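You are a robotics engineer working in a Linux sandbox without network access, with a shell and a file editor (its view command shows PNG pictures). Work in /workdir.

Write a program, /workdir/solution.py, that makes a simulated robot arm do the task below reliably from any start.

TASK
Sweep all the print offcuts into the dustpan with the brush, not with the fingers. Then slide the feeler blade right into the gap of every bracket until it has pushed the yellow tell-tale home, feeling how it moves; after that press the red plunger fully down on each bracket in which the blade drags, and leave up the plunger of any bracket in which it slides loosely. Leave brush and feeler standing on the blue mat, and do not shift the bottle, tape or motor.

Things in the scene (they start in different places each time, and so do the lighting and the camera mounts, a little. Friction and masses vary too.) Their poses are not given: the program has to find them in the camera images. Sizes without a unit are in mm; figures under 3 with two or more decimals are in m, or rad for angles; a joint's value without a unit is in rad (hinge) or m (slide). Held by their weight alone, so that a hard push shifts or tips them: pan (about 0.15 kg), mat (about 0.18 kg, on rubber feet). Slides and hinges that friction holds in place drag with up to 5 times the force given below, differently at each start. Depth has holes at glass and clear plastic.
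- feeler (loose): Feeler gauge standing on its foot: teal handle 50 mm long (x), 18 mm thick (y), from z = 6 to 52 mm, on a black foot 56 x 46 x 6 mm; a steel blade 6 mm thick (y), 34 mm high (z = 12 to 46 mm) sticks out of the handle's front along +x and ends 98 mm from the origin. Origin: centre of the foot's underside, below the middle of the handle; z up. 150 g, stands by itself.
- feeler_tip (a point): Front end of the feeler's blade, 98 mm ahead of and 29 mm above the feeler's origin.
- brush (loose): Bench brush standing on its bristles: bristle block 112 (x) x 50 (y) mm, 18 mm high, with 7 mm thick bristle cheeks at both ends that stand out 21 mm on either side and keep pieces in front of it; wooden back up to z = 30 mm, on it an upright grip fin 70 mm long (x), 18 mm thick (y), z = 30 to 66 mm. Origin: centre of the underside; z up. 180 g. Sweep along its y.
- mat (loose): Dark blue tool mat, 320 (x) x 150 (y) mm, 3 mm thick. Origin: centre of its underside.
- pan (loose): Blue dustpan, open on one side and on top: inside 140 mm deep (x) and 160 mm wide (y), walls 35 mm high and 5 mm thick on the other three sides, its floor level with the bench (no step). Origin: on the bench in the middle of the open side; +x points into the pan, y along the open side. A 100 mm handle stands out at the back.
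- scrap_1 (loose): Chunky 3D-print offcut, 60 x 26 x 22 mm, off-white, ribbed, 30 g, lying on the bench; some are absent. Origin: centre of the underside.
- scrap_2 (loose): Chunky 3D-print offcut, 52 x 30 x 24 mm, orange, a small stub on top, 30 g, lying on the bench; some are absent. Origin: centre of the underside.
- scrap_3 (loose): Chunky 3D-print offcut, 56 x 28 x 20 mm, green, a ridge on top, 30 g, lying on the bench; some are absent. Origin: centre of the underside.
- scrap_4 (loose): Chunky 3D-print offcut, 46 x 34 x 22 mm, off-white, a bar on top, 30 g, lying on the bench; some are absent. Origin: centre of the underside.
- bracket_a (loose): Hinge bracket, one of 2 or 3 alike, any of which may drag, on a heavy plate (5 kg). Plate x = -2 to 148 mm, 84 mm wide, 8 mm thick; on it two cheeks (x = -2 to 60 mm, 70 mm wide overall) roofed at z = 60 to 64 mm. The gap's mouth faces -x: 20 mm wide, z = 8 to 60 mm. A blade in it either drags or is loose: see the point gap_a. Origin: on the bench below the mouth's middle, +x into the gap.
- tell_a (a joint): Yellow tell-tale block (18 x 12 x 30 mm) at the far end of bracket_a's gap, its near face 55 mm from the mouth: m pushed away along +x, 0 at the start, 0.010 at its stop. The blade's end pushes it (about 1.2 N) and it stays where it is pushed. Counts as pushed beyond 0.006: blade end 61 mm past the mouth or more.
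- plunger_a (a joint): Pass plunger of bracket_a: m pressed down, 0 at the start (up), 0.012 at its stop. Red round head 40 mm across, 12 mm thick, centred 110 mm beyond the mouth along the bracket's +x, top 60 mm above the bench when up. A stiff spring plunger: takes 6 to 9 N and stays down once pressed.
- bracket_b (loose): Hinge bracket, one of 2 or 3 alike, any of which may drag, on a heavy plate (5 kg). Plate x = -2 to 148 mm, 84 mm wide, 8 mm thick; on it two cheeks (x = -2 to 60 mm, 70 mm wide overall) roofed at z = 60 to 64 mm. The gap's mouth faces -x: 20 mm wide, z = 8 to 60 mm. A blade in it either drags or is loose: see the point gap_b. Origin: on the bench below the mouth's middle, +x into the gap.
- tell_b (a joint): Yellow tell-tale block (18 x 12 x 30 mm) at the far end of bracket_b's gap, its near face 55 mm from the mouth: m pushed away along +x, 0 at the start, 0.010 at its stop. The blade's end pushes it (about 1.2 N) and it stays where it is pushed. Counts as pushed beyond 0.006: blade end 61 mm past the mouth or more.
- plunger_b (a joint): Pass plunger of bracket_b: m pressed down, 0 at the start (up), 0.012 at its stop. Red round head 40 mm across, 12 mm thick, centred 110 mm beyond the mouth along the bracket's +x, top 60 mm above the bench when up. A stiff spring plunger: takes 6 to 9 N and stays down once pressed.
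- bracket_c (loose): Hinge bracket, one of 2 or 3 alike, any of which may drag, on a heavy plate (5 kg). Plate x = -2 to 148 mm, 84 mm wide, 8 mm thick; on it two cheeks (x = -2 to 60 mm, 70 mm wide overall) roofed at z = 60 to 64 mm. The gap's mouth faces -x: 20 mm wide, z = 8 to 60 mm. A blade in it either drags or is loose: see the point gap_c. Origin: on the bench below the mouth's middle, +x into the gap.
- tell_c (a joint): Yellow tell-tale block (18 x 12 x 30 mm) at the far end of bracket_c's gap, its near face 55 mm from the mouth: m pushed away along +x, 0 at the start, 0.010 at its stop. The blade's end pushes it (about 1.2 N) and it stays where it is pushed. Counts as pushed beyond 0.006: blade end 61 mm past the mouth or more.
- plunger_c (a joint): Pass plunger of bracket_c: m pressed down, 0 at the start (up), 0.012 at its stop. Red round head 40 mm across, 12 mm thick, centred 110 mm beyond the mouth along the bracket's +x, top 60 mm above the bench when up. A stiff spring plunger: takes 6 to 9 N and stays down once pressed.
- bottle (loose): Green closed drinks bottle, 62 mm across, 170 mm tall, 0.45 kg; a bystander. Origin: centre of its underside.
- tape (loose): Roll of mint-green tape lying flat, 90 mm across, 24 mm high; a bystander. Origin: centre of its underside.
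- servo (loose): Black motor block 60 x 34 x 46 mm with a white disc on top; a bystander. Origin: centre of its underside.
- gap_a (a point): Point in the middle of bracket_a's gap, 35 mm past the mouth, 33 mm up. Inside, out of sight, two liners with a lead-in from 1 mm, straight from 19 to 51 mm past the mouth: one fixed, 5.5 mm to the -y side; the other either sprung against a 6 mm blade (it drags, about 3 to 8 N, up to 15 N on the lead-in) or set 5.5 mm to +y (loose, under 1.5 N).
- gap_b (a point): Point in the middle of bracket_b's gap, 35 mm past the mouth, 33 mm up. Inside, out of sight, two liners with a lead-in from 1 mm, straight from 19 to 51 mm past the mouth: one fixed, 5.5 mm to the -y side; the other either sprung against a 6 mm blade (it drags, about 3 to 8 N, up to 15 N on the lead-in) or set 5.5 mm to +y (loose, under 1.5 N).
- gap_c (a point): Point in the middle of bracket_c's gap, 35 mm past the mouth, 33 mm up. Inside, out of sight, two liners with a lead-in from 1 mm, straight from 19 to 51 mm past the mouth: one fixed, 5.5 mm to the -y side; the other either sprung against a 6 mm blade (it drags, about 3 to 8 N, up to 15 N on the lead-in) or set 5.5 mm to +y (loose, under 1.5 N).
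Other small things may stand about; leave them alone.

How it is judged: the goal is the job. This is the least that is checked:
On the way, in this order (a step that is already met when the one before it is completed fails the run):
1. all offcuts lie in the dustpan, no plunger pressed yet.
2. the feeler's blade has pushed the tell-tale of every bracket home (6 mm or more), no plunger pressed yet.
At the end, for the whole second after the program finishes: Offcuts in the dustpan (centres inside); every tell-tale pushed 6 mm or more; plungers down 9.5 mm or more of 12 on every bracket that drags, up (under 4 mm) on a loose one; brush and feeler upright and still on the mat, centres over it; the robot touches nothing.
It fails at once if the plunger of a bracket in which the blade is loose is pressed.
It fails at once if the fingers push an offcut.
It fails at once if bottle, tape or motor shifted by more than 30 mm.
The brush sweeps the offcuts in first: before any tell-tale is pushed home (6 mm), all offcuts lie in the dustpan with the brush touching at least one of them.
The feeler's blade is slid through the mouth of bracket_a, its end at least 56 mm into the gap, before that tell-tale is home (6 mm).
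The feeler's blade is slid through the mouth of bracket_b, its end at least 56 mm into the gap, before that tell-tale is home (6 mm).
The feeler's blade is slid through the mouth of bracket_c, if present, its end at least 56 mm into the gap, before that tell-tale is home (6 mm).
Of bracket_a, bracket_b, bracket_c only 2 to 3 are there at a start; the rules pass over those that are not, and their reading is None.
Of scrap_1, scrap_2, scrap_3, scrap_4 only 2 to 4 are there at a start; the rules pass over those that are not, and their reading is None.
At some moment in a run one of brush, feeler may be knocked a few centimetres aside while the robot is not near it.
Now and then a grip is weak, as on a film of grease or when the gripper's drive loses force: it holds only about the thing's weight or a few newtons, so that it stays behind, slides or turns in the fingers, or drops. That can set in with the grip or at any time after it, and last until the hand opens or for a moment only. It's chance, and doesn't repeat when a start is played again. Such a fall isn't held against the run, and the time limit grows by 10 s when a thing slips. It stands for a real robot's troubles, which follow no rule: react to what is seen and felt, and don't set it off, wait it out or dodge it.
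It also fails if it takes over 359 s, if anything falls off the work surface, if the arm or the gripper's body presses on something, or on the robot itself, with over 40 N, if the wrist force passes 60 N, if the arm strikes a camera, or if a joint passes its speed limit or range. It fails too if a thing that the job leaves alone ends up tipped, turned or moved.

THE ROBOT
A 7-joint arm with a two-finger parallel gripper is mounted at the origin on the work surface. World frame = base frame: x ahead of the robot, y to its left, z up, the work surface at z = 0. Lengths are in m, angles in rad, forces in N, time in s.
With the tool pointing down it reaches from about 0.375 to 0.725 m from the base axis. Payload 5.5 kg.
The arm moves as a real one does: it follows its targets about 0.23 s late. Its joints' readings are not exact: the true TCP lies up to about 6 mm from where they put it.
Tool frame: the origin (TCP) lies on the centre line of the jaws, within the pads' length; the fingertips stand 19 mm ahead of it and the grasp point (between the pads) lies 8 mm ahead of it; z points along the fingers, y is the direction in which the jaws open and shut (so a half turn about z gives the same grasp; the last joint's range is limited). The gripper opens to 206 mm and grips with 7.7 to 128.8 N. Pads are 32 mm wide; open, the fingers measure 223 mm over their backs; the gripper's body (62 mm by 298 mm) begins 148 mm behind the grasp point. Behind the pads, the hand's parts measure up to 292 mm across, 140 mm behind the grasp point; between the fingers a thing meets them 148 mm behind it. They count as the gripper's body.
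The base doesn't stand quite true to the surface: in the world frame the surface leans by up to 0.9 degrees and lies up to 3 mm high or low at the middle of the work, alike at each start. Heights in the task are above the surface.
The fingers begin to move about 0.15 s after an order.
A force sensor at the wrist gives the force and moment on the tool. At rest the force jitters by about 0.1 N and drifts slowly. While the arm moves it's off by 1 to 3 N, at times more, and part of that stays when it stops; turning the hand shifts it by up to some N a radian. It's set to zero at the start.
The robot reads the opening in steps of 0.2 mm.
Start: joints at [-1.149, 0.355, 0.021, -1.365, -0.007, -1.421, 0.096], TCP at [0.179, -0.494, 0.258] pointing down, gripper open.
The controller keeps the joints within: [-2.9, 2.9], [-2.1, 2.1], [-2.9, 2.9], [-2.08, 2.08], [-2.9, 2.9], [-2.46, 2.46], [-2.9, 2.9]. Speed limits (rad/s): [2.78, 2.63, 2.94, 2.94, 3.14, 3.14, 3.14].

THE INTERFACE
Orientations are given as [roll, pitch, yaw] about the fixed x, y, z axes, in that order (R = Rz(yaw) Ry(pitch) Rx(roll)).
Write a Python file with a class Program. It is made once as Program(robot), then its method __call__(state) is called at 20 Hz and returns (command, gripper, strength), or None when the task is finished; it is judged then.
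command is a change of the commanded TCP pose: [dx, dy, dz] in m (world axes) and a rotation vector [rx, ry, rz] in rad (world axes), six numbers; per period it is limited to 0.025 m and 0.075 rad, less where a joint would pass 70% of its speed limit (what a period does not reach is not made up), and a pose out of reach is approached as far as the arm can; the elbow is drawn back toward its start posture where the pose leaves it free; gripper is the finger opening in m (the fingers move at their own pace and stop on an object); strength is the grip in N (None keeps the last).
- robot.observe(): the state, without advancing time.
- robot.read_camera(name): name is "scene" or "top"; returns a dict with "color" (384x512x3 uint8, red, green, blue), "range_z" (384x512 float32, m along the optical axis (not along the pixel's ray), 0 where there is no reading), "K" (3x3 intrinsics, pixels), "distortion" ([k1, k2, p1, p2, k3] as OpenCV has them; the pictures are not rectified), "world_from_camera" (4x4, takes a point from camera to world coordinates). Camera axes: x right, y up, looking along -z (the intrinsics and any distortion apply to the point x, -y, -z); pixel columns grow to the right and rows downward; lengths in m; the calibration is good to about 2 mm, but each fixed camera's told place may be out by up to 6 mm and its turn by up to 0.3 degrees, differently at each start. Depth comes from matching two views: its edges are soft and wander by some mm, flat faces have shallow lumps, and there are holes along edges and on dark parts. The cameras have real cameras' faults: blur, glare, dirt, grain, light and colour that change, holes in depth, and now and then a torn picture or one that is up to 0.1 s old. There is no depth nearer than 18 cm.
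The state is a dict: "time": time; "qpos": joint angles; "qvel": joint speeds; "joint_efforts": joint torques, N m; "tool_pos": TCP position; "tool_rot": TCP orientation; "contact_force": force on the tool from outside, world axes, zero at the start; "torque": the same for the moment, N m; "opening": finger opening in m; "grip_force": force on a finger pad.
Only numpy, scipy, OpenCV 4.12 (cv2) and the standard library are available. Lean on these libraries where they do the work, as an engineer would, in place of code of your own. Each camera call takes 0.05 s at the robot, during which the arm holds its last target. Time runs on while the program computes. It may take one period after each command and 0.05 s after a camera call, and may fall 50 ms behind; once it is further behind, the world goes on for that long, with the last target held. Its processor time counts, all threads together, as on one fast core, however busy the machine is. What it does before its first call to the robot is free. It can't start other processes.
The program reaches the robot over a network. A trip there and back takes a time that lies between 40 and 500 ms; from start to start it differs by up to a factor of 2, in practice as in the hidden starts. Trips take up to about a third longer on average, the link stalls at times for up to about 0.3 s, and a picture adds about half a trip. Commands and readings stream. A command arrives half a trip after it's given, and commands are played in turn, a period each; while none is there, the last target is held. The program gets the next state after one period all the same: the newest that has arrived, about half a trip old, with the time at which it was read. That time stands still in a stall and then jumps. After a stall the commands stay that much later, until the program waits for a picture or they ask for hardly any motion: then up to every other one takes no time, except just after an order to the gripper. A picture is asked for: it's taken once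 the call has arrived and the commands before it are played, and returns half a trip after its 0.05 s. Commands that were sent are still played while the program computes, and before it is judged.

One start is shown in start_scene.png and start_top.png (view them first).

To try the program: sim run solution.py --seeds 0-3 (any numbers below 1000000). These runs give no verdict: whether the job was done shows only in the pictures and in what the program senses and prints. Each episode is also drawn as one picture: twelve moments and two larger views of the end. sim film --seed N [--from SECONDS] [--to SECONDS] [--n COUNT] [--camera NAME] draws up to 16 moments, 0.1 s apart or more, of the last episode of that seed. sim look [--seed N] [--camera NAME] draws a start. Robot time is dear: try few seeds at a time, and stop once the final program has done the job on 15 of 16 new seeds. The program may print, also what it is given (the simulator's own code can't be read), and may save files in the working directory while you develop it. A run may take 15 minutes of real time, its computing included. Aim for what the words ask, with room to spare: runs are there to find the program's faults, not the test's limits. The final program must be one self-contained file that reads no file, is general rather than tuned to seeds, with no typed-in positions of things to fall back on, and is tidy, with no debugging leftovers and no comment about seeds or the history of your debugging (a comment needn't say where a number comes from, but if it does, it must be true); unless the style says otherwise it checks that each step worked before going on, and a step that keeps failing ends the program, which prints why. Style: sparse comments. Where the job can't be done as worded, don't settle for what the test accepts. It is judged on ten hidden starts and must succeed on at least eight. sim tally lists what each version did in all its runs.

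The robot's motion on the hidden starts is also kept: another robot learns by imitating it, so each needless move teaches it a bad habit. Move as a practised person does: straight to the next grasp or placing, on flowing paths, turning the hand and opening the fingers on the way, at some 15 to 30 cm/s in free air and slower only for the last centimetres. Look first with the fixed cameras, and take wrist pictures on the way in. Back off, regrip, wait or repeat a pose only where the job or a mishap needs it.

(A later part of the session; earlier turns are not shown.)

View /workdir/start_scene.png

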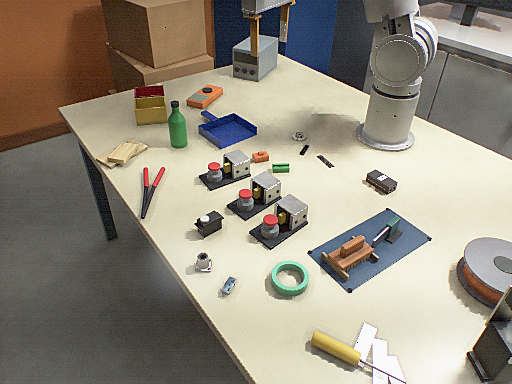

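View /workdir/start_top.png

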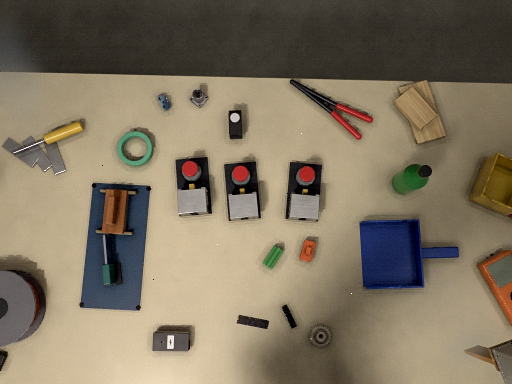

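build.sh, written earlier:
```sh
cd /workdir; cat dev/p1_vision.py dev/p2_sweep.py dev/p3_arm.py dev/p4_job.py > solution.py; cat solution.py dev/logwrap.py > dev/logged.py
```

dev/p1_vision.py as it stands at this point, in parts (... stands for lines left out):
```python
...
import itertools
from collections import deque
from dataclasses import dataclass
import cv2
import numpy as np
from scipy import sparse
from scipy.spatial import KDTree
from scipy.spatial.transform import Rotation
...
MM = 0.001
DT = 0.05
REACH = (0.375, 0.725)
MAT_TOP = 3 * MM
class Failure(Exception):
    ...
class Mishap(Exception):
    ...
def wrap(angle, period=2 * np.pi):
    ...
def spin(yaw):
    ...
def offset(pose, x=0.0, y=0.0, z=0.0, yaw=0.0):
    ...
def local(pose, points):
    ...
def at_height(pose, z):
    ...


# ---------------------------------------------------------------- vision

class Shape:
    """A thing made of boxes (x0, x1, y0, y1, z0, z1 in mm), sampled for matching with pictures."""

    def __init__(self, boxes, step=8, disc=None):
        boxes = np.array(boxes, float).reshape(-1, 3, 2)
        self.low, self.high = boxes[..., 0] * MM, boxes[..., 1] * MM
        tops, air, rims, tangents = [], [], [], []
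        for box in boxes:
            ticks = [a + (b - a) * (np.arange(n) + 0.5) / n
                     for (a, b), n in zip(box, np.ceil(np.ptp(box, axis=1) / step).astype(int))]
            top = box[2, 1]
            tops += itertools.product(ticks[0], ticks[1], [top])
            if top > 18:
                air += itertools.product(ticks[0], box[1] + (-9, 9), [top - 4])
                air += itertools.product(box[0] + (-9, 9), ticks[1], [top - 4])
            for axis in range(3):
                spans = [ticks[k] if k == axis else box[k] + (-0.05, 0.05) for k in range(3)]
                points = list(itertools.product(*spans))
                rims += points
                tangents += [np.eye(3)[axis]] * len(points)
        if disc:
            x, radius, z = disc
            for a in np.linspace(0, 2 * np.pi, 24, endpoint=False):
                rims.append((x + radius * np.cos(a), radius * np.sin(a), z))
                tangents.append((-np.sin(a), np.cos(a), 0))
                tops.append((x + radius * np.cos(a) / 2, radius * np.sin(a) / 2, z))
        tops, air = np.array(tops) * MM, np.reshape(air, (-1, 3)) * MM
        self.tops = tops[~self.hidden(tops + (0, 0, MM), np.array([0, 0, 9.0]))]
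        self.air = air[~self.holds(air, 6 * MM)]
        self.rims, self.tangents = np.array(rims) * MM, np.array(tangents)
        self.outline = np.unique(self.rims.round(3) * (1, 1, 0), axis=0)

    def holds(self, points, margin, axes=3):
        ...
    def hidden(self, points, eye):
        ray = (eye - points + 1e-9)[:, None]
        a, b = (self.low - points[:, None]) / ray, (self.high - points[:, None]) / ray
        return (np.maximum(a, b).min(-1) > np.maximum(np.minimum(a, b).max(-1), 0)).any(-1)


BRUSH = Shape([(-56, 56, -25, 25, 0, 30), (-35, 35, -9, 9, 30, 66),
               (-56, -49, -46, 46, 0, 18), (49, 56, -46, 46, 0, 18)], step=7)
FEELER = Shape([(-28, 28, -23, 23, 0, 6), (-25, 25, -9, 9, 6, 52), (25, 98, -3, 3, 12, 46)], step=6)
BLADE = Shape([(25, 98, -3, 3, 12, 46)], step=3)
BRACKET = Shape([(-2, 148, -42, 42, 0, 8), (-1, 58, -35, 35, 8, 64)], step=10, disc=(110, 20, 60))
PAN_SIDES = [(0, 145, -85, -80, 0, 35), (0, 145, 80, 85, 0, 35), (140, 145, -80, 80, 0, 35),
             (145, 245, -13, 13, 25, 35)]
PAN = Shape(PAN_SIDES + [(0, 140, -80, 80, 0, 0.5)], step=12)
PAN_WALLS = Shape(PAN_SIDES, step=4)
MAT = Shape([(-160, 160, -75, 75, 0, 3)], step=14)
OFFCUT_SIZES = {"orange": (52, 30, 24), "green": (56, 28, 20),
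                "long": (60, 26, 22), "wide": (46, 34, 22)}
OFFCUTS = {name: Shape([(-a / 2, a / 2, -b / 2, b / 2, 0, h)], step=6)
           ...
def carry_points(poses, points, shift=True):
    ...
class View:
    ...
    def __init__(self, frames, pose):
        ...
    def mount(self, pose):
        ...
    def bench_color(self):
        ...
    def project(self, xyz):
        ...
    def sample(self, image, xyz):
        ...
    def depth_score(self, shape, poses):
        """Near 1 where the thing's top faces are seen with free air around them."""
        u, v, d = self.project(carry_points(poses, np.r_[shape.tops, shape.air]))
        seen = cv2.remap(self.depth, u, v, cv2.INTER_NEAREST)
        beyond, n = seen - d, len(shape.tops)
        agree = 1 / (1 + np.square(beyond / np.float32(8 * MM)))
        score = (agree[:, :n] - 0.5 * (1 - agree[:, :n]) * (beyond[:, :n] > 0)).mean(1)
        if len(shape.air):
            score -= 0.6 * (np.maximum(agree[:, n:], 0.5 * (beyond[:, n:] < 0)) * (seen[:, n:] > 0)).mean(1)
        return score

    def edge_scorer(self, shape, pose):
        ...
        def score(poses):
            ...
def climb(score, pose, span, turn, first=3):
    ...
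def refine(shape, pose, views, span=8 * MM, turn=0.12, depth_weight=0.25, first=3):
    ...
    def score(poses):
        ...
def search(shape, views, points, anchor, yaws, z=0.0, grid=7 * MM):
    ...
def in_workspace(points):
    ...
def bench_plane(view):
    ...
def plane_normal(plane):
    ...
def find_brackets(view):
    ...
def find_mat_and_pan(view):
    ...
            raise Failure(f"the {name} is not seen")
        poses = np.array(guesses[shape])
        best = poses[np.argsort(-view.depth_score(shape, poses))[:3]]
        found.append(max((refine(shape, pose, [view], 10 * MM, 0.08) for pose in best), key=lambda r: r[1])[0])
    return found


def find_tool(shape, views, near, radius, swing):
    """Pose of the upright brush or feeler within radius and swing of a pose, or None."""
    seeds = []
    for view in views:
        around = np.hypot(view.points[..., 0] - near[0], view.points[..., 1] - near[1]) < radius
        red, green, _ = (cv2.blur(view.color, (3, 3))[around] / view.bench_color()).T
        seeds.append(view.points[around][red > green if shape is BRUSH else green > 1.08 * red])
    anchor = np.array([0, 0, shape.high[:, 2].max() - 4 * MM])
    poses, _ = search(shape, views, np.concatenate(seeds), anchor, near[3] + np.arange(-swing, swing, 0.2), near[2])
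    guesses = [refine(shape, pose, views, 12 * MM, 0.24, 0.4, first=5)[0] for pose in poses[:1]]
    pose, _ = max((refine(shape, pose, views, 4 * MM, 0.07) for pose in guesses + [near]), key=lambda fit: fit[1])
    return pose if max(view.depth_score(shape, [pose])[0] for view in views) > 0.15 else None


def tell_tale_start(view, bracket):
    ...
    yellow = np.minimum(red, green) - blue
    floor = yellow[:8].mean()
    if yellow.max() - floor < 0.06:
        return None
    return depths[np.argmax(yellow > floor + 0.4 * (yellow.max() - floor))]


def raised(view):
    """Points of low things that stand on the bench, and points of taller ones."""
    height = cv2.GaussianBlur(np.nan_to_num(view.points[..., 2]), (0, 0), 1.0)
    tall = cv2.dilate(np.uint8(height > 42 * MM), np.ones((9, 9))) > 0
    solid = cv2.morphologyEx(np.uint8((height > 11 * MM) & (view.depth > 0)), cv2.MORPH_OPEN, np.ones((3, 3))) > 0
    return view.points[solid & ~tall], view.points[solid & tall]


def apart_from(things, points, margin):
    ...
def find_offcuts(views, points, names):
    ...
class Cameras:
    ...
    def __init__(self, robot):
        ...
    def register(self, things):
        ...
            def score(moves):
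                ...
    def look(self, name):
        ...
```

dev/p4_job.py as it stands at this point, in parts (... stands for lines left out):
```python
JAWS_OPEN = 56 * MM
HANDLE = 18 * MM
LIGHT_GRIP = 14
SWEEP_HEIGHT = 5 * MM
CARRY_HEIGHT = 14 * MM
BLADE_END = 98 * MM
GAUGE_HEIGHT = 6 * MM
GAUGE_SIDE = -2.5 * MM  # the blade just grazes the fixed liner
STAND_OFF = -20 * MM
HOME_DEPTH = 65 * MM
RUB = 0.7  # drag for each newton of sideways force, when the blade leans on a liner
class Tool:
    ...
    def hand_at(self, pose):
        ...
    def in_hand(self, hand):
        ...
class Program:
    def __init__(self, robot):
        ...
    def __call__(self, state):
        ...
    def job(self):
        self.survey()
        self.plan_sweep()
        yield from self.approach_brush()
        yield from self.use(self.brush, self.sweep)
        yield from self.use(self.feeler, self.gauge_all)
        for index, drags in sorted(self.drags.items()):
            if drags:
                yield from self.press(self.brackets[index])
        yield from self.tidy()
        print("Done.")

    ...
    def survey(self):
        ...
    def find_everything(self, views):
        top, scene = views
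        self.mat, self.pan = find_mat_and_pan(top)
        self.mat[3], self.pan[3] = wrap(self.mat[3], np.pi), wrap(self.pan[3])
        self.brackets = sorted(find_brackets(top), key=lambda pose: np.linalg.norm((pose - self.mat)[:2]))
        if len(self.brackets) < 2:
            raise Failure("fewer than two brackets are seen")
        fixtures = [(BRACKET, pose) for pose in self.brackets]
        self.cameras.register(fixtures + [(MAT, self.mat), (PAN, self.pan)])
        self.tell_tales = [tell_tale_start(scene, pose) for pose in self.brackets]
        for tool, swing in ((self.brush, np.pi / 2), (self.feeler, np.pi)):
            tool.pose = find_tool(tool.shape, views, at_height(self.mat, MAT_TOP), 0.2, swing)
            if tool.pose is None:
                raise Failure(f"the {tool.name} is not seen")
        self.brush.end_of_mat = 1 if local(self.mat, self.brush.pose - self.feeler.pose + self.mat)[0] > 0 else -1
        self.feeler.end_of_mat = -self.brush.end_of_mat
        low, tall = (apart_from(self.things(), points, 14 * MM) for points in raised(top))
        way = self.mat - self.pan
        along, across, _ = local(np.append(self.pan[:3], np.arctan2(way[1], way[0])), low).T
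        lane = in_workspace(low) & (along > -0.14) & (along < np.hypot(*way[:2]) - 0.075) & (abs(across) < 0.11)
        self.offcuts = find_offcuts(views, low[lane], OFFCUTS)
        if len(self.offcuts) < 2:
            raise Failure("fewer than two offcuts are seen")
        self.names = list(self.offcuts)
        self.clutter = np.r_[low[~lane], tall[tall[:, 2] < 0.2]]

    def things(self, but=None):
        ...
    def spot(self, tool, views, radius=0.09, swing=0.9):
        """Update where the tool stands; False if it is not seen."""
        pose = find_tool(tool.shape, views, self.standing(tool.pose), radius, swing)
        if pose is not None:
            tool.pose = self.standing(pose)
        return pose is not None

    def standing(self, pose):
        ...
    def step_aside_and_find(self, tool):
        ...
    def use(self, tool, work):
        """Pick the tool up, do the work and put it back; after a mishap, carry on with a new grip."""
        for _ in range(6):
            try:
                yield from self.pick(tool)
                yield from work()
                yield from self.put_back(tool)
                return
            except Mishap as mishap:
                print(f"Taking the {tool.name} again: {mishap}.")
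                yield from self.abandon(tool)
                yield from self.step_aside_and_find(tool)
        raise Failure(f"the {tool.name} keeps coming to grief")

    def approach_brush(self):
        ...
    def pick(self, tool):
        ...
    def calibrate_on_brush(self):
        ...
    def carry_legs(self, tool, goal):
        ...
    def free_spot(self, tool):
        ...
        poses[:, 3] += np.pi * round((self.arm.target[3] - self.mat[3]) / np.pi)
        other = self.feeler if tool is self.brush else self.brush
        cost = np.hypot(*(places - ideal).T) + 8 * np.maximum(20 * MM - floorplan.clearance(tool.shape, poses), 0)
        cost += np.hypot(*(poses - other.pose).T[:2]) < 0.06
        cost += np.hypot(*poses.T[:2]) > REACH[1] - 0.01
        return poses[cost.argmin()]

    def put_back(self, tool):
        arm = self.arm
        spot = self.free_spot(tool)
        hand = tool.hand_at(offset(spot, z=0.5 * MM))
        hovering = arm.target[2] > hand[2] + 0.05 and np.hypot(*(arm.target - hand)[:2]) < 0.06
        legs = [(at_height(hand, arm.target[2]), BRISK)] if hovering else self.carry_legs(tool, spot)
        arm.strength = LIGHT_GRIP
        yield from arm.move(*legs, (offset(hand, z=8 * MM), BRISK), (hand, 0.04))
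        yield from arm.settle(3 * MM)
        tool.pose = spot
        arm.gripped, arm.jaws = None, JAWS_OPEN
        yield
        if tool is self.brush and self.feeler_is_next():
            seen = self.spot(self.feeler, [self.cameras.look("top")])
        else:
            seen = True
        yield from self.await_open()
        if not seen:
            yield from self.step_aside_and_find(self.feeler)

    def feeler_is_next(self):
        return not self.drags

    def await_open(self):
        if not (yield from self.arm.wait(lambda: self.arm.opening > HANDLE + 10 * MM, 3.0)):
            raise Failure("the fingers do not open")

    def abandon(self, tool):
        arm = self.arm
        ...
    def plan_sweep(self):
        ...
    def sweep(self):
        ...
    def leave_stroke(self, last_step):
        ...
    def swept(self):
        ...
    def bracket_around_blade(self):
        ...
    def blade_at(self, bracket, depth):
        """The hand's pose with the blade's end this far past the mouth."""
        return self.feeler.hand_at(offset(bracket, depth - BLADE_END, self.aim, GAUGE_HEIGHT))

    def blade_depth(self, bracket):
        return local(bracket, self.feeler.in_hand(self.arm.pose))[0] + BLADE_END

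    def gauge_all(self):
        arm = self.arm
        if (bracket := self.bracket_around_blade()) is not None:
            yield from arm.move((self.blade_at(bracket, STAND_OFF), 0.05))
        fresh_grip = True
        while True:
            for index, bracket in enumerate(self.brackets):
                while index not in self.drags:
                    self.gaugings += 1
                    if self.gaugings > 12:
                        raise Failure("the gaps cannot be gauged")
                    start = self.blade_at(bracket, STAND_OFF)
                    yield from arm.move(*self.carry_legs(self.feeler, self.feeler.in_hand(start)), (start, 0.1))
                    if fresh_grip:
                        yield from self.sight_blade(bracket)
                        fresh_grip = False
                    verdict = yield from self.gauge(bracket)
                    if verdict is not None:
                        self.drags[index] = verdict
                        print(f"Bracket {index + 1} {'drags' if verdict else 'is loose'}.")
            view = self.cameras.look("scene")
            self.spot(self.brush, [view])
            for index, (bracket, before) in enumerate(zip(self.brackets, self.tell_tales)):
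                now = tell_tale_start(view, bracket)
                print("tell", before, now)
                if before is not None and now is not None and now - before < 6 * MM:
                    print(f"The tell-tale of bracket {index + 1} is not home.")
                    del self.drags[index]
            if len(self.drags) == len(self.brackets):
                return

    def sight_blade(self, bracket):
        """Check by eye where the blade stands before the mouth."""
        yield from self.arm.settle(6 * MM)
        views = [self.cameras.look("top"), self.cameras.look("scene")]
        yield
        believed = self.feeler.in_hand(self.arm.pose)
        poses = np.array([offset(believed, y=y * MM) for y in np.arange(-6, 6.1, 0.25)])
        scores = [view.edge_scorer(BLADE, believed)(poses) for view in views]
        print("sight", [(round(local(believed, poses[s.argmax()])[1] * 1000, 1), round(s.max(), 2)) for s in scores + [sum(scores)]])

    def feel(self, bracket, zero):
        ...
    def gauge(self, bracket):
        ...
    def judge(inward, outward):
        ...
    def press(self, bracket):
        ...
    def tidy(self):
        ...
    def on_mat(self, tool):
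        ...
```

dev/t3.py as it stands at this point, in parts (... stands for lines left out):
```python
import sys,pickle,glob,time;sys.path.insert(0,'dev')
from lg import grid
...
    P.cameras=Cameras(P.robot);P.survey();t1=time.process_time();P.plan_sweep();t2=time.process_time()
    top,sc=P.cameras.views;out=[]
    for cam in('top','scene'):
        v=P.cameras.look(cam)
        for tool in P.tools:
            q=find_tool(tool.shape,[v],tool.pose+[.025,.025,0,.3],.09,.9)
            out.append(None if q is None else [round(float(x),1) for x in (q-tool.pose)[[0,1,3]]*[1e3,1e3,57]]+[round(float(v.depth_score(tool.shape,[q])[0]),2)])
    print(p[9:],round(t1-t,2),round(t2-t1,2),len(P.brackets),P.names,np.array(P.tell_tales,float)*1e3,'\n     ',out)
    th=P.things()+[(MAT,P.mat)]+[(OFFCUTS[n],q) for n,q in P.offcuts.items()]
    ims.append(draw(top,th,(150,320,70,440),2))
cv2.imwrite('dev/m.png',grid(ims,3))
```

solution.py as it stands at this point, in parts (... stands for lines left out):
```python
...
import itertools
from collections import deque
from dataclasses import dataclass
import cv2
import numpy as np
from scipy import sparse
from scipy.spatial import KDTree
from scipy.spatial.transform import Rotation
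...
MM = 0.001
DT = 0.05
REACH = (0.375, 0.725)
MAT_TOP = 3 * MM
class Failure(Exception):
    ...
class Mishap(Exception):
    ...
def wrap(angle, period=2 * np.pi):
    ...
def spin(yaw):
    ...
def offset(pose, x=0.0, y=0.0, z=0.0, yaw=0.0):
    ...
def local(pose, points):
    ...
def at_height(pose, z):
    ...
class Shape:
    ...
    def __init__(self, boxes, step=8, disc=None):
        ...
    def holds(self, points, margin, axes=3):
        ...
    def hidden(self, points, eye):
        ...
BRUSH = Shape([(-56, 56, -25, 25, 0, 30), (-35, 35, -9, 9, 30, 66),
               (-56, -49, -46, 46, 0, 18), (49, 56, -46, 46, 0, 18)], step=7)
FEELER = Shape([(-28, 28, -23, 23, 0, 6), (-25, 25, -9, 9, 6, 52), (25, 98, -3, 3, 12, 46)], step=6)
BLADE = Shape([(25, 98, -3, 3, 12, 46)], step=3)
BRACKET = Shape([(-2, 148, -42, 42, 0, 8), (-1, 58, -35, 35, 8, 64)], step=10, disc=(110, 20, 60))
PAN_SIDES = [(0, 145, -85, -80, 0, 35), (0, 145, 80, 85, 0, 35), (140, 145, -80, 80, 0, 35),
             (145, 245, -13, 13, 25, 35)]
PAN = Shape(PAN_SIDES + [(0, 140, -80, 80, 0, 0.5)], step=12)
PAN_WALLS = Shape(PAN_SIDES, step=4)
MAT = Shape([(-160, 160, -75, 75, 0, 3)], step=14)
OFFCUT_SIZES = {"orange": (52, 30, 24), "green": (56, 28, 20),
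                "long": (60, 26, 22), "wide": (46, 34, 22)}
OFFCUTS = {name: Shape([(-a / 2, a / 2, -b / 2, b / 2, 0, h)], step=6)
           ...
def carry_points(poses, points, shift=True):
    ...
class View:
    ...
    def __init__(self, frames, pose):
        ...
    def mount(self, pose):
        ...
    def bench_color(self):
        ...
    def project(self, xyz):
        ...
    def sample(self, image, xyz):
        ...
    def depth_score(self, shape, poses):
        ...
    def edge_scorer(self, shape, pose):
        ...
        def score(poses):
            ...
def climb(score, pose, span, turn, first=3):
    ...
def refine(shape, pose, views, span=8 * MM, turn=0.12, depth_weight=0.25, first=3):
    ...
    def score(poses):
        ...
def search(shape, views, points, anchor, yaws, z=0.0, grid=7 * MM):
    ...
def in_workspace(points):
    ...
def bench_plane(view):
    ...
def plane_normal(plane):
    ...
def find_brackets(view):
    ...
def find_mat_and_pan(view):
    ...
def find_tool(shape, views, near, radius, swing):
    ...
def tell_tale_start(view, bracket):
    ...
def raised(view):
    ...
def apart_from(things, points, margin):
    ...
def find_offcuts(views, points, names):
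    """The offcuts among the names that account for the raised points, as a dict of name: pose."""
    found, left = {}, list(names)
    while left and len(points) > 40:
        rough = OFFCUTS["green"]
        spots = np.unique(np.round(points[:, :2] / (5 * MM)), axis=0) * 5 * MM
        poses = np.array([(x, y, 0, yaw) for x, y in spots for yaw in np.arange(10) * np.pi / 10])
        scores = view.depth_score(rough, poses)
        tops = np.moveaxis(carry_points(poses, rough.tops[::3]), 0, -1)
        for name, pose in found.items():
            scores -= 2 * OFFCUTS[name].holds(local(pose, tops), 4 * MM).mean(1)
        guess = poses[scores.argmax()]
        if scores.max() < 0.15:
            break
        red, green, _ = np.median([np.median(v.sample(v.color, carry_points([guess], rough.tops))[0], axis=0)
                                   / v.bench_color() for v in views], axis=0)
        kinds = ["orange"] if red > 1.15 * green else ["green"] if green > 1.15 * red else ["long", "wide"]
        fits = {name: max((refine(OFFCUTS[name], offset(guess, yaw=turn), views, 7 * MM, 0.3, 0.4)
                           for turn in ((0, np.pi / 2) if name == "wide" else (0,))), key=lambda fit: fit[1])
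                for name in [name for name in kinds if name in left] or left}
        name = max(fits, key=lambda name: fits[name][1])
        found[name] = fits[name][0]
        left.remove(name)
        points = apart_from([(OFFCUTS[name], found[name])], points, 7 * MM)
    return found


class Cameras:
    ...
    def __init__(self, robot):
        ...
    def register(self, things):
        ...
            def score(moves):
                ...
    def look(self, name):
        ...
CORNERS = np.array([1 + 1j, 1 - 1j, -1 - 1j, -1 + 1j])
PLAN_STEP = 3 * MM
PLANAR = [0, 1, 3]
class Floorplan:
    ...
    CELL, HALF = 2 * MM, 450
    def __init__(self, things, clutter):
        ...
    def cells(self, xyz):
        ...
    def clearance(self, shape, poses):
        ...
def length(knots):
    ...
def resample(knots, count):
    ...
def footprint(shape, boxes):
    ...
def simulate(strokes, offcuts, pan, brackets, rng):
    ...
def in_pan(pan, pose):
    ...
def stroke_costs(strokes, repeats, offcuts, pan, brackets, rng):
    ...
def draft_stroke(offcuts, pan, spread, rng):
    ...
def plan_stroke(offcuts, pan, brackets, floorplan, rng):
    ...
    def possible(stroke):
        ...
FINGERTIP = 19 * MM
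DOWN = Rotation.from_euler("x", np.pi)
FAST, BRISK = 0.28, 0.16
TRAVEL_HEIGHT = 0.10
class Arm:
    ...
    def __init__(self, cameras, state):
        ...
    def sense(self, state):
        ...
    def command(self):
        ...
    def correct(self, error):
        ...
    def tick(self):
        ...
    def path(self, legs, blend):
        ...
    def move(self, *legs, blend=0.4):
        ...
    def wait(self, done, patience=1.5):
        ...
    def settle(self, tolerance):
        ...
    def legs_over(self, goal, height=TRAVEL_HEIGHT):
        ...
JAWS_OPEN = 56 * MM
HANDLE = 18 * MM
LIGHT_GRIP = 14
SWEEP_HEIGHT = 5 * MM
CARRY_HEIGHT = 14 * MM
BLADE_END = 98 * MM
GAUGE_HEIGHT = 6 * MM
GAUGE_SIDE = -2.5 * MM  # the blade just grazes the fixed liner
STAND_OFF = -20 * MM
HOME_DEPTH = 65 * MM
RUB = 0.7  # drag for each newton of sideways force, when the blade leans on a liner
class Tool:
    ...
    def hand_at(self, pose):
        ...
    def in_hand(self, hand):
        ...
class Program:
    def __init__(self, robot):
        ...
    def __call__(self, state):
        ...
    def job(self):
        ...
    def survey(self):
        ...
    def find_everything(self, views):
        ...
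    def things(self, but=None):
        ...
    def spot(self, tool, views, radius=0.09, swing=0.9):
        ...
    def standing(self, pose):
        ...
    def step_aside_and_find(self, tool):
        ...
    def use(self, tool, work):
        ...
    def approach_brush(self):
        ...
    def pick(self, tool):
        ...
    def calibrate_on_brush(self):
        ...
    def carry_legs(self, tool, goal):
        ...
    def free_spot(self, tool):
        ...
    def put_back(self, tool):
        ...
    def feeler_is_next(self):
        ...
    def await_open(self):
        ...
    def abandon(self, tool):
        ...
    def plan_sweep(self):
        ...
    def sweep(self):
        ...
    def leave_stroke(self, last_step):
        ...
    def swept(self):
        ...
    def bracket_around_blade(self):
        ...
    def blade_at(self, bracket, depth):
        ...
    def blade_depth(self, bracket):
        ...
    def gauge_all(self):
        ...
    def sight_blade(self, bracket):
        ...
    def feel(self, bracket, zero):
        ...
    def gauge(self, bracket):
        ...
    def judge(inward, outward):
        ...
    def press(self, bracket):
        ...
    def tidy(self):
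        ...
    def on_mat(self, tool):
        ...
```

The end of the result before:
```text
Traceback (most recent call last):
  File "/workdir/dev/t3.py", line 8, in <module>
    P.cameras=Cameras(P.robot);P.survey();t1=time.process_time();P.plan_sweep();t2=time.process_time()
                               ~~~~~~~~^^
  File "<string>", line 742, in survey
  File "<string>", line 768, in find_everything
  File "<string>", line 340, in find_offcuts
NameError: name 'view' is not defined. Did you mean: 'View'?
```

```bash
cd /workdir; sed -i 's/scores = view.depth_score(rough, poses)/scores = views[0].depth_score(rough, poses)/' dev/p1_vision.py; sh dev/build.sh; python3 dev/t3.py; wc -l solution.py
```

View /workdir/dev/m.png

```text
107218257.pkl 1.35 0.64 2 ['long', 'orange', 'wide', 'green'] [59.  56.5] 
      [[1.0, 0.4, -0.7, 0.42], [40.3, -2.2, 8.2, 0.21], [-0.3, -1.2, -0.7, 0.43], [1.2, -0.2, 2.3, 0.29]]
116310549.pkl 1.36 0.29 3 ['green', 'long'] [58.5 55.5 56.5] 
      [[0.0, 0.0, -0.2, 0.36], [-1.6, -0.0, 1.5, 0.32], [0.1, -0.4, 0.6, 0.42], [-0.4, 1.2, -1.0, 0.36]]
123610364.pkl 1.35 0.36 3 ['green', 'orange'] [56.5 56.5 56. ] 
      [[0.2, -0.1, -0.7, 0.37], [0.5, 0.8, 0.5, 0.32], [-1.2, -1.0, -0.7, 0.31], [0.8, -0.3, -0.3, 0.33]]
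129357414.pkl 1.44 0.48 3 ['long', 'orange'] [58.5 54.5 56.5] 
      [[0.6, 0.4, -0.0, 0.35], [-1.2, -0.3, 1.0, 0.38], [-0.5, -0.8, 0.0, 0.37], [-0.6, -1.2, -0.4, 0.2]]
1799222649748.pkl 1.53 0.58 3 ['green', 'long', 'wide'] [54.5 54.  54. ] 
      [[0.2, 0.9, -0.3, 0.4], [-0.5, 0.9, -0.3, 0.23], [-0.8, -1.5, 0.9, 0.31], [-1.2, 0.0, -0.9, 0.21]]
1799222649881.pkl 1.48 0.47 3 ['green', 'long', 'wide'] [55.  53.  57.5] 
      [[0.7, 0.7, -0.3, 0.47], [0.2, -0.6, 0.7, 0.19], [-0.8, -0.5, -0.5, 0.33], None]
1799222649990.pkl 1.41 0.56 3 ['wide', 'orange', 'green'] [56.5 55.  54.5] 
      [[0.9, 0.3, -1.0, 0.41], [-1.6, -0.4, 0.7, 0.25], [-0.6, 0.3, 0.3, 0.34], [1.8, 0.1, 0.0, 0.35]]
1799222650603.pkl 1.47 0.54 3 ['long', 'green', 'orange'] [59.  55.5 54.5] 
      [[0.0, 1.1, 1.0, 0.35], [5.1, -46.3, -9.0, 0.24], [-0.8, -0.8, 0.2, 0.41], [8.8, -3.1, -9.5, 0.28]]
54163186.pkl 1.32 0.41 3 ['green', 'orange'] [55.  55.5 59. ] 
      [[0.3, 0.1, -0.4, 0.37], [-0.4, -0.5, 0.1, 0.29], [0.0, -0.2, -0.1, 0.4], [-1.0, 0.6, -1.1, 0.23]]
74335687.pkl 1.35 0.49 2 ['long', 'green'] [56. 57.] 
      [[0.7, 0.6, -0.5, 0.43], [0.1, -0.1, 0.3, 0.22], [0.1, -0.2, -0.2, 0.39], [2.0, -0.7, 1.0, 0.32]]
77784240.pkl 1.43 0.55 2 ['orange', 'long', 'green', 'wide'] [55. 55.] 
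      [[-0.8, 0.4, -0.1, 0.41], [-2.8, 1.1, -0.2, 0.3], [0.3, -0.6, 0.4, 0.41], [0.7, 0.5, -2.0, 0.38]]
78156295.pkl 1.41 0.6 3 ['green', 'wide', 'orange'] [57. 57. 53.] 
      [[-0.2, 0.5, -0.3, 0.4], [-1.2, -1.2, 1.2, 0.37], [0.4, -0.0, 0.3, 0.23], [-1.1, -0.6, -0.7, 0.2]]
83227262.pkl 1.49 0.56 2 ['green', 'orange', 'long', 'wide'] [56.5 56.5] 
      [[0.3, 0.3, 0.8, 0.4], [0.2, -0.4, 0.5, 0.27], [-0.2, 0.5, -0.3, 0.38], [-0.6, 0.6, -0.5, 0.21]]
84410770.pkl 1.51 1.53 3 ['orange', 'green', 'long', 'wide'] [55.5 55.5 55.5] 
      [[0.6, 0.9, 1.2, 0.41], [-0.4, 0.3, -0.4, 0.2], [-0.8, -0.6, -0.1, 0.45], [1.9, -0.4, -0.3, 0.23]]
88240180.pkl 1.16 0.46 3 ['green', 'orange'] [56.5 56.  54.5] 
      [[-0.1, 1.2, 0.0, 0.41], [2.0, -1.9, -9.1, 0.25], [-1.1, -1.7, -0.2, 0.32], [0.2, 0.3, 2.4, 0.27]]
89321185.pkl 1.42 0.42 3 ['long', 'green'] [55.5 55.5 54.5] 
      [[0.3, 2.1, -0.7, 0.36], [-0.4, -0.3, 1.4, 0.32], [-0.1, -1.1, 0.3, 0.41], [6.8, 0.3, 4.0, 0.16]]
89393446.pkl 1.4 0.42 3 ['orange', 'long', 'wide'] [56.5 56.  55. ] 
      [[-0.3, 0.2, 0.7, 0.44], [0.0, 0.4, 0.0, 0.26], [-3.3, -1.4, -1.0, 0.41], [-0.5, -0.0, -0.5, 0.22]]
90986921.pkl 1.45 0.48 3 ['green', 'long'] [58.5  nan 58. ] 
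      [[-0.3, -0.5, 0.0, 0.41], [0.4, -2.3, 1.4, 0.24], [-0.9, 0.6, 0.2, 0.39], [0.1, -0.6, 1.6, 0.26]]
92180253.pkl 1.35 0.47 3 ['long', 'orange', 'wide'] [56.5 58.  61. ] 
      [[0.8, 1.5, 0.2, 0.35], [2.8, 0.2, 0.0, 0.3], [-1.5, -1.2, 0.2, 0.32], [-1.3, 1.1, -1.5, 0.32]]
96610353.pkl 1.33 0.57 2 ['green', 'long', 'orange', 'wide'] [56. 54.] 
      [[2.0, -0.3, -0.3, 0.41], [-2.0, -0.8, 0.2, 0.34], [-1.6, 0.0, -0.3, 0.4], [-0.9, 0.4, -0.7, 0.34]]
1139 solution.py
```

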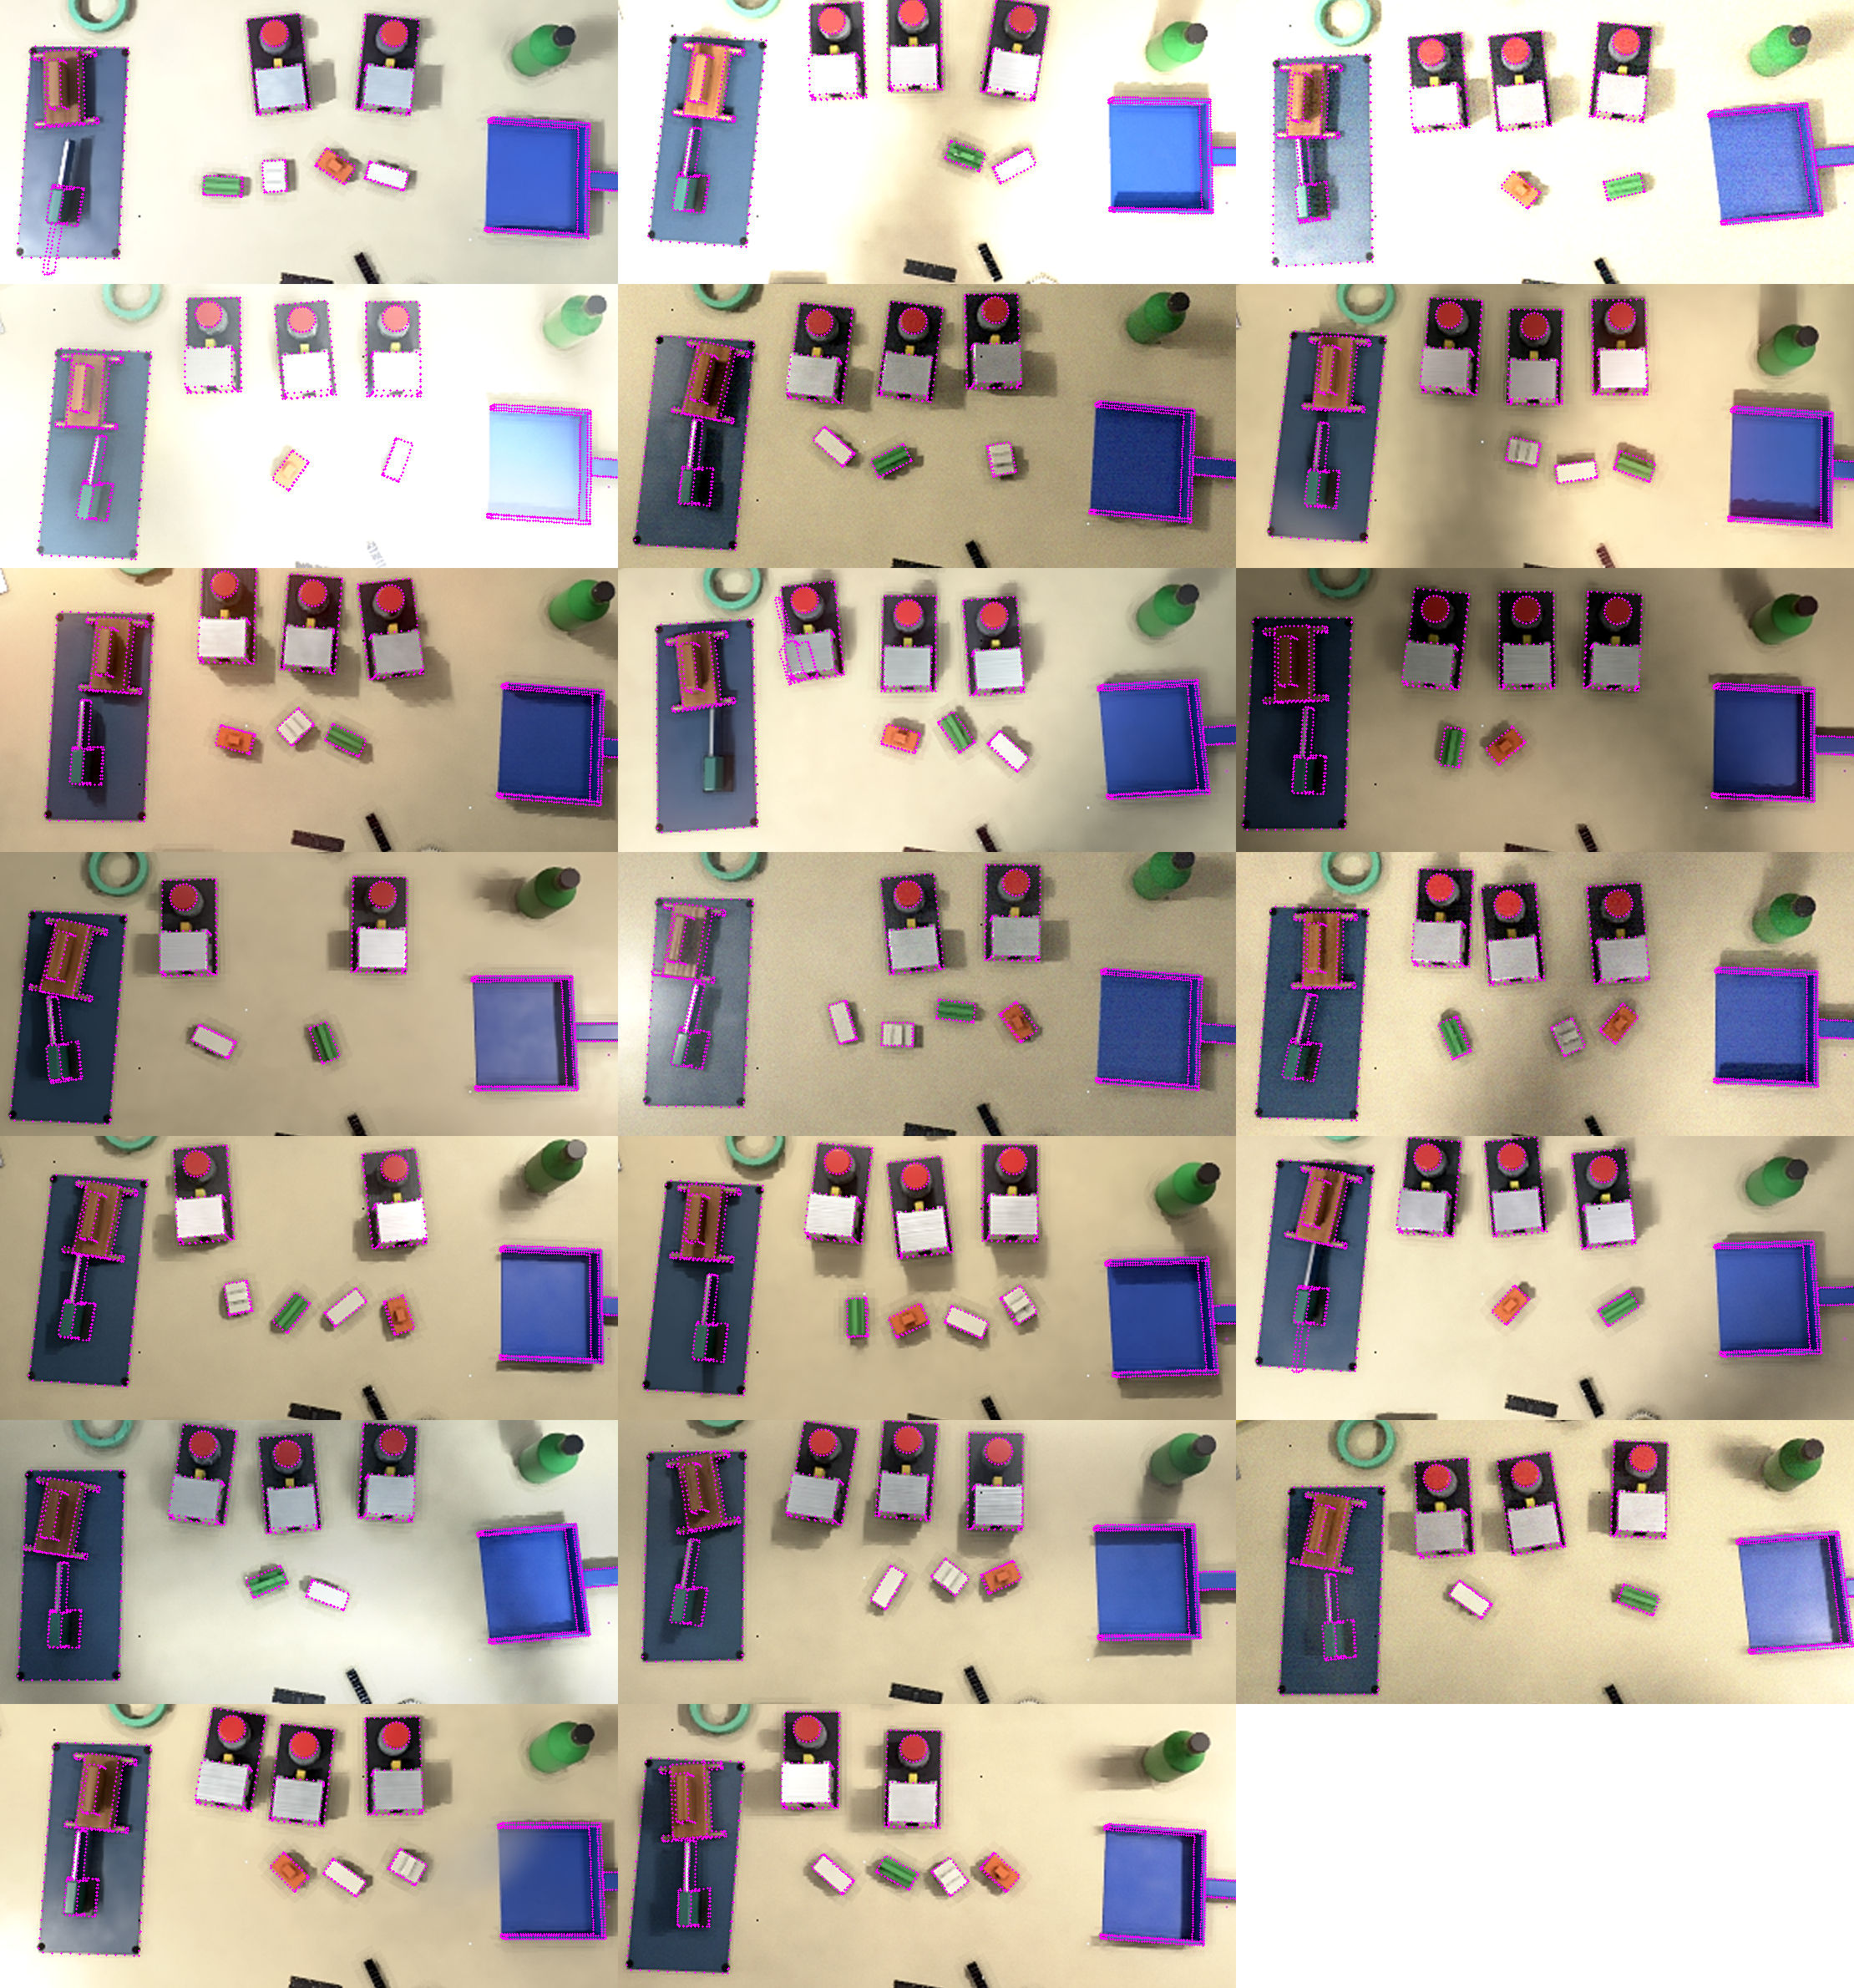

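```bash
cd /workdir; python3 - <<'E'
s=open('dev/p1_vision.py').read()
s=s.replace('''            tops += itertools.product(ticks[0], ticks[1], [top])
            if top > 18:
''','''            if top > 18 or ground:
                tops += itertools.product(ticks[0], ticks[1], [top])
            if top > 18:
''').replace("def __init__(self, boxes, step=8, disc=None):","def __init__(self, boxes, step, disc=None, ground=True):")
s=s.replace("(25, 98, -3, 3, 12, 46)], step=6)","(25, 98, -3, 3, 12, 46)],\n               step=5, ground=False)")
s=s.replace('''        agree = 1 / (1 + np.square(beyond / np.float32(8 * MM)))
''','''        slack = np.where(beyond > 0, shape.slack, np.float32(8 * MM))
        agree = 1 / (1 + np.square(beyond / slack))
''')
s=s.replace('''        self.rims, self.tangents = np''','''        # Depth smears narrow, tall parts, which then seem lower than they are.
        self.slack = np.float32(np.maximum(np.r_[0.3 * self.tops[:, 2], 0 * self.air[:, 2]], 8 * MM))
        self.rims, self.tangents = np''')
a=s.index("def find_tool(");b=s.index("def raised")
s=s[:a]+'''def find_tool(shape, views, near, radius, swing, others):
    """Pose of the upright brush or feeler within radius and swing of a pose, or None."""
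    seeds = []
    for view in views:
        around = np.hypot(view.points[..., 0] - near[0], view.points[..., 1] - near[1]) < radius
        red, green, _ = (cv2.blur(view.color, (3, 3))[around] / view.bench_color()).T
        seeds.append(view.points[around][red > green if shape is BRUSH else green > 1.08 * red])
    seeds = np.concatenate(seeds)
    anchor = np.array([0, 0, shape.high[:, 2].max() - 5 * MM])
    poses, _ = search(shape, views, apart_from(others, seeds[seeds[:, 2] > 0.03], 10 * MM), anchor,
                      near[3] + np.arange(-swing, swing, 0.15), near[2])
    guesses = []
    while len(poses) and len(guesses) < 2:
        guesses.append(refine(shape, poses[0], views, 10 * MM, 0.16, 0.6, first=4)[0])
        poses = poses[(abs(poses - guesses[-1]) > (8 * MM, 8 * MM, 1, 0.2)).any(1)]
    pose, _ = max((refine(shape, pose, views, 4 * MM, 0.07, 0.4) for pose in guesses + [near]),
                  key=lambda fit: fit[1])
    return pose if max(view.depth_score(shape, [pose])[0] for view in views) > 0.15 else None


def tell_tale_end(view, bracket):
    """How far past the mouth the yellow block ends, or None if the top view doesn't show it."""
    depths = np.arange(61, 88, 0.5) * MM
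    face = [(depth, y * MM, 49 * MM) for depth in depths for y in range(-4, 5)]
    color = view.sample(view.color, carry_points([bracket], face)).reshape(len(depths), -1, 3).mean(1)
    red, green, blue = (color / view.bench_color()).T
    yellow = (red + green) / 2 - blue + 0.3 * green
    if np.ptp(yellow) < 0.1:
        return None
    peak = yellow.argmax()
    return depths[peak + np.sum(np.cumprod(yellow[peak:] > (yellow.max() + yellow.min()) / 2)) - 1]


'''+s[b:]
open('dev/p1_vision.py','w').write(s)
s=open('dev/p4_job.py').read()
s=s.replace("        self.tell_tales = [tell_tale_start(scene, pose) for pose in self.brackets]\n","")
s=s.replace("        top, scene = views\n","        top = views[0]\n")
s=s.replace("0.2, swing)","0.2, swing, fixtures)")
s=s.replace("self.standing(tool.pose), radius, swing)","self.standing(tool.pose), radius, swing,\n                         [(BRACKET, bracket) for bracket in self.brackets])")
a=s.index("    def gauge_all");b=s.index("    def sight_blade")
s=s[:a]+'''    def gauge_all(self):
        arm = self.arm
        if (bracket := self.bracket_around_blade()) is not None:
            yield from arm.move((self.blade_at(bracket, STAND_OFF), 0.05))
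        fresh_grip = True
        for index, bracket in enumerate(self.brackets):
            while index not in self.drags:
                self.gaugings += 1
                if self.gaugings > 12:
                    raise Failure("the gaps cannot be gauged")
                start = self.blade_at(bracket, STAND_OFF)
                yield from arm.move(*self.carry_legs(self.feeler, self.feeler.in_hand(start)), (start, 0.1))
                if fresh_grip:
                    yield from self.sight_blade(bracket)
                    fresh_grip = False
                verdict = yield from self.gauge(bracket)
                if verdict is not None:
                    self.drags[index] = verdict
                    print(f"Bracket {index + 1} {'drags' if verdict else 'is loose'}.")
        self.spot(self.brush, [self.cameras.look("scene")])

    def check_tell_tales(self, view):
        for index, bracket in enumerate(self.brackets):
            end = tell_tale_end(view, bracket)
            print("tell", end)
            if end is not None and end < 79 * MM:
                print(f"The tell-tale of bracket {index + 1} is not home.")
                del self.drags[index]

'''+s[b:]
s=s.replace('''        yield from self.use(self.brush, self.sweep)
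        yield from self.use(self.feeler, self.gauge_all)
''','''        view = yield from self.use(self.brush, self.sweep)
        while len(self.drags) < len(self.brackets):
            if self.gaugings or not self.spot(self.feeler, [view]):
                yield from self.step_aside_and_find(self.feeler)
            view = yield from self.use(self.feeler, self.gauge_all)
            self.check_tell_tales(view)
''')
s=s.replace('''                yield from self.put_back(tool)
                return
''','''                return (yield from self.put_back(tool))
''')
a=s.index("        if tool is self.brush and self.feeler_is_next");b=s.index("    def await_open")
s=s[:a]+'''        view = self.cameras.look("top")
        yield from self.await_open()
        return view

'''+s[b:]
s=s.replace('''    def put_back(self, tool):
''','''    def put_back(self, tool):
        """Stand the tool on the mat. Gives a top view, taken while the fingers open."""
''')
open('dev/p4_job.py','w').write(s)
E
sh dev/build.sh; sed -i 's/,.09,.9)/,.09,.9,P.things()[:len(P.brackets)])/; s/np.array(P.tell_tales,float)/np.array([tell_tale_end(top,b) for b in P.brackets],float)/;s/P.names,/P.feeler.pose,/' dev/t3.py; python3 dev/t3.py
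```

```text
107218257.pkl 1.51 0.6 3 [ 0.424  0.349  0.003 -0.142] [73.5 85.5 74. ] 
      [[1.4, 0.6, -0.3, 0.48], [-0.0, -2.3, 2.1, 0.32], [-0.2, -0.7, -0.7, 0.49], [2.1, -0.1, 2.5, 0.48]]
116310549.pkl 1.3 0.22 3 [ 0.415  0.357  0.003 -0.085] [74.5 73.  73.5] 
      [[-0.6, 0.0, -0.1, 0.46], [1.8, -0.5, 0.3, 0.44], [0.0, -0.8, 0.4, 0.48], [2.7, 1.6, 1.2, 0.55]]
123610364.pkl 1.26 0.33 3 [0.453 0.348 0.003 0.117] [74.5 74.  73.5] 
      [[-0.1, -0.2, -0.1, 0.47], [-2.3, 0.0, 0.2, 0.43], [-0.0, -1.1, 1.7, 0.43], [-0.2, -0.5, 0.8, 0.58]]
129357414.pkl 1.53 0.43 3 [ 0.405  0.33   0.003 -0.159] [74.  73.5 74.5] 
      [[0.0, 0.2, -0.5, 0.42], [-0.5, -0.1, 1.8, 0.57], [0.4, -0.1, -0.1, 0.49], [2.3, -0.2, 0.0, 0.3]]
1799222649748.pkl 1.41 0.56 3 [ 0.43   0.329  0.003 -0.042] [73.5 74.  73.5] 
      [[0.0, 0.9, -0.4, 0.48], [-2.2, -0.3, -3.7, 0.52], [-1.1, -0.5, 1.0, 0.39], [0.4, 0.5, 0.0, 0.28]]
1799222649881.pkl 1.83 0.45 3 [ 0.427  0.337  0.003 -0.041] [73. 73. 74.] 
      [[0.8, 1.1, -0.3, 0.55], [-1.7, -2.1, 1.7, 0.36], [-0.1, -0.2, -0.1, 0.41], [-0.5, 1.3, -0.4, 0.33]]
1799222649990.pkl 1.33 0.5 3 [0.415 0.34  0.003 0.001] [73.  73.  73.5] 
      [[0.8, 1.1, -0.7, 0.5], [-0.1, -0.3, 0.0, 0.45], [-0.3, 1.2, -0.0, 0.42], [0.0, 0.4, -0.4, 0.49]]
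1799222650603.pkl 1.61 0.47 3 [0.432 0.313 0.003 0.028] [74.  73.5 74.5] 
      [[0.2, 1.0, 1.0, 0.46], [-0.6, -2.0, 0.4, 0.31], [-1.1, -0.5, 0.4, 0.49], [4.1, 1.2, 0.7, 0.16]]
54163186.pkl 1.33 0.34 3 [0.418 0.318 0.003 0.   ] [73.  73.5 72.5] 
      [[0.2, -0.5, -0.4, 0.48], [-0.4, -0.2, 0.0, 0.47], [-0.1, -0.3, 0.0, 0.47], [2.3, 2.3, 0.5, 0.44]]
74335687.pkl 1.44 0.38 3 [0.428 0.35  0.003 0.15 ] [73.  73.5 86. ] 
      [[1.1, 0.6, -0.0, 0.52], [1.2, -0.8, 0.9, 0.4], [-0.4, -1.3, 0.1, 0.43], [-0.0, 2.3, 0.3, 0.3]]
77784240.pkl 1.54 0.49 3 [ 0.438  0.355  0.003 -0.199] [74.  86.  73.5] 
      [[-0.7, 1.8, 1.1, 0.48], [0.0, -1.7, 1.1, 0.43], [0.5, -0.9, 0.6, 0.47], [2.4, -0.5, -2.4, 0.6]]
78156295.pkl 1.54 0.57 3 [ 0.425  0.341  0.003 -0.156] [74.5 74.  73. ] 
      [[-0.1, 0.0, -0.6, 0.5], [-0.2, -0.6, -0.3, 0.49], [0.1, 0.3, 0.2, 0.35], [4.4, 1.3, 0.7, 0.35]]
83227262.pkl 1.45 0.47 3 [ 0.44   0.358  0.003 -0.109] [73.  87.5 73.5] 
      [[-0.1, -0.0, 0.8, 0.49], [2.9, -0.7, -2.4, 0.4], [-0.7, 0.1, -0.6, 0.46], [4.2, 0.1, 2.0, 0.29]]
84410770.pkl 1.66 1.68 3 [ 0.412  0.323  0.003 -0.053] [72.5 72.5 73.5] 
      [[0.4, 1.4, 0.6, 0.49], [-2.5, 0.6, -1.9, 0.35], [-0.7, -0.5, -0.0, 0.51], [0.6, -0.2, 0.2, 0.44]]
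88240180.pkl 1.51 0.51 3 [ 0.45   0.33   0.003 -0.104] [74.  74.  73.5] 
      [[-0.4, 1.1, -0.7, 0.52], [-0.6, -0.9, 0.0, 0.43], [0.4, -0.8, 0.9, 0.41], [3.9, 0.9, 1.9, 0.48]]
89321185.pkl 1.54 0.42 3 [0.414 0.339 0.003 0.016] [73.  73.5 73.5] 
      [[-0.6, 1.3, -0.7, 0.46], [-0.1, -0.1, -1.6, 0.52], [0.3, -0.8, 0.6, 0.47], [3.0, 0.7, -3.2, 0.34]]
89393446.pkl 1.61 0.44 3 [ 0.428  0.341  0.003 -0.085] [73.5 73.  72.5] 
      [[-0.9, 0.1, 0.7, 0.52], [2.1, -0.3, -1.0, 0.31], [-3.7, -1.6, -0.9, 0.47], [1.5, 2.2, 0.4, 0.31]]
90986921.pkl 1.58 0.47 3 [0.422 0.318 0.003 0.086] [74.  73.5 73.5] 
      [[-0.4, -0.3, -0.3, 0.48], [0.9, -4.5, 3.4, 0.38], [-0.4, 1.1, 0.1, 0.46], [0.3, 1.2, 2.7, 0.39]]
92180253.pkl 1.7 0.48 3 [ 0.431  0.346  0.003 -0.03 ] [73.5 73.5 73.5] 
      [[1.0, 2.0, 0.3, 0.46], [-0.1, 0.0, -0.1, 0.47], [-1.3, -0.9, 0.6, 0.39], [-0.3, 0.9, -0.9, 0.47]]
96610353.pkl 1.38 0.53 2 [0.428 0.327 0.003 0.049] [74. 74.] 
      [[1.9, 0.1, 0.4, 0.5], [-1.5, -0.4, -1.4, 0.56], [-1.1, 0.3, -0.9, 0.47], [0.2, 0.8, 0.7, 0.52]]
```

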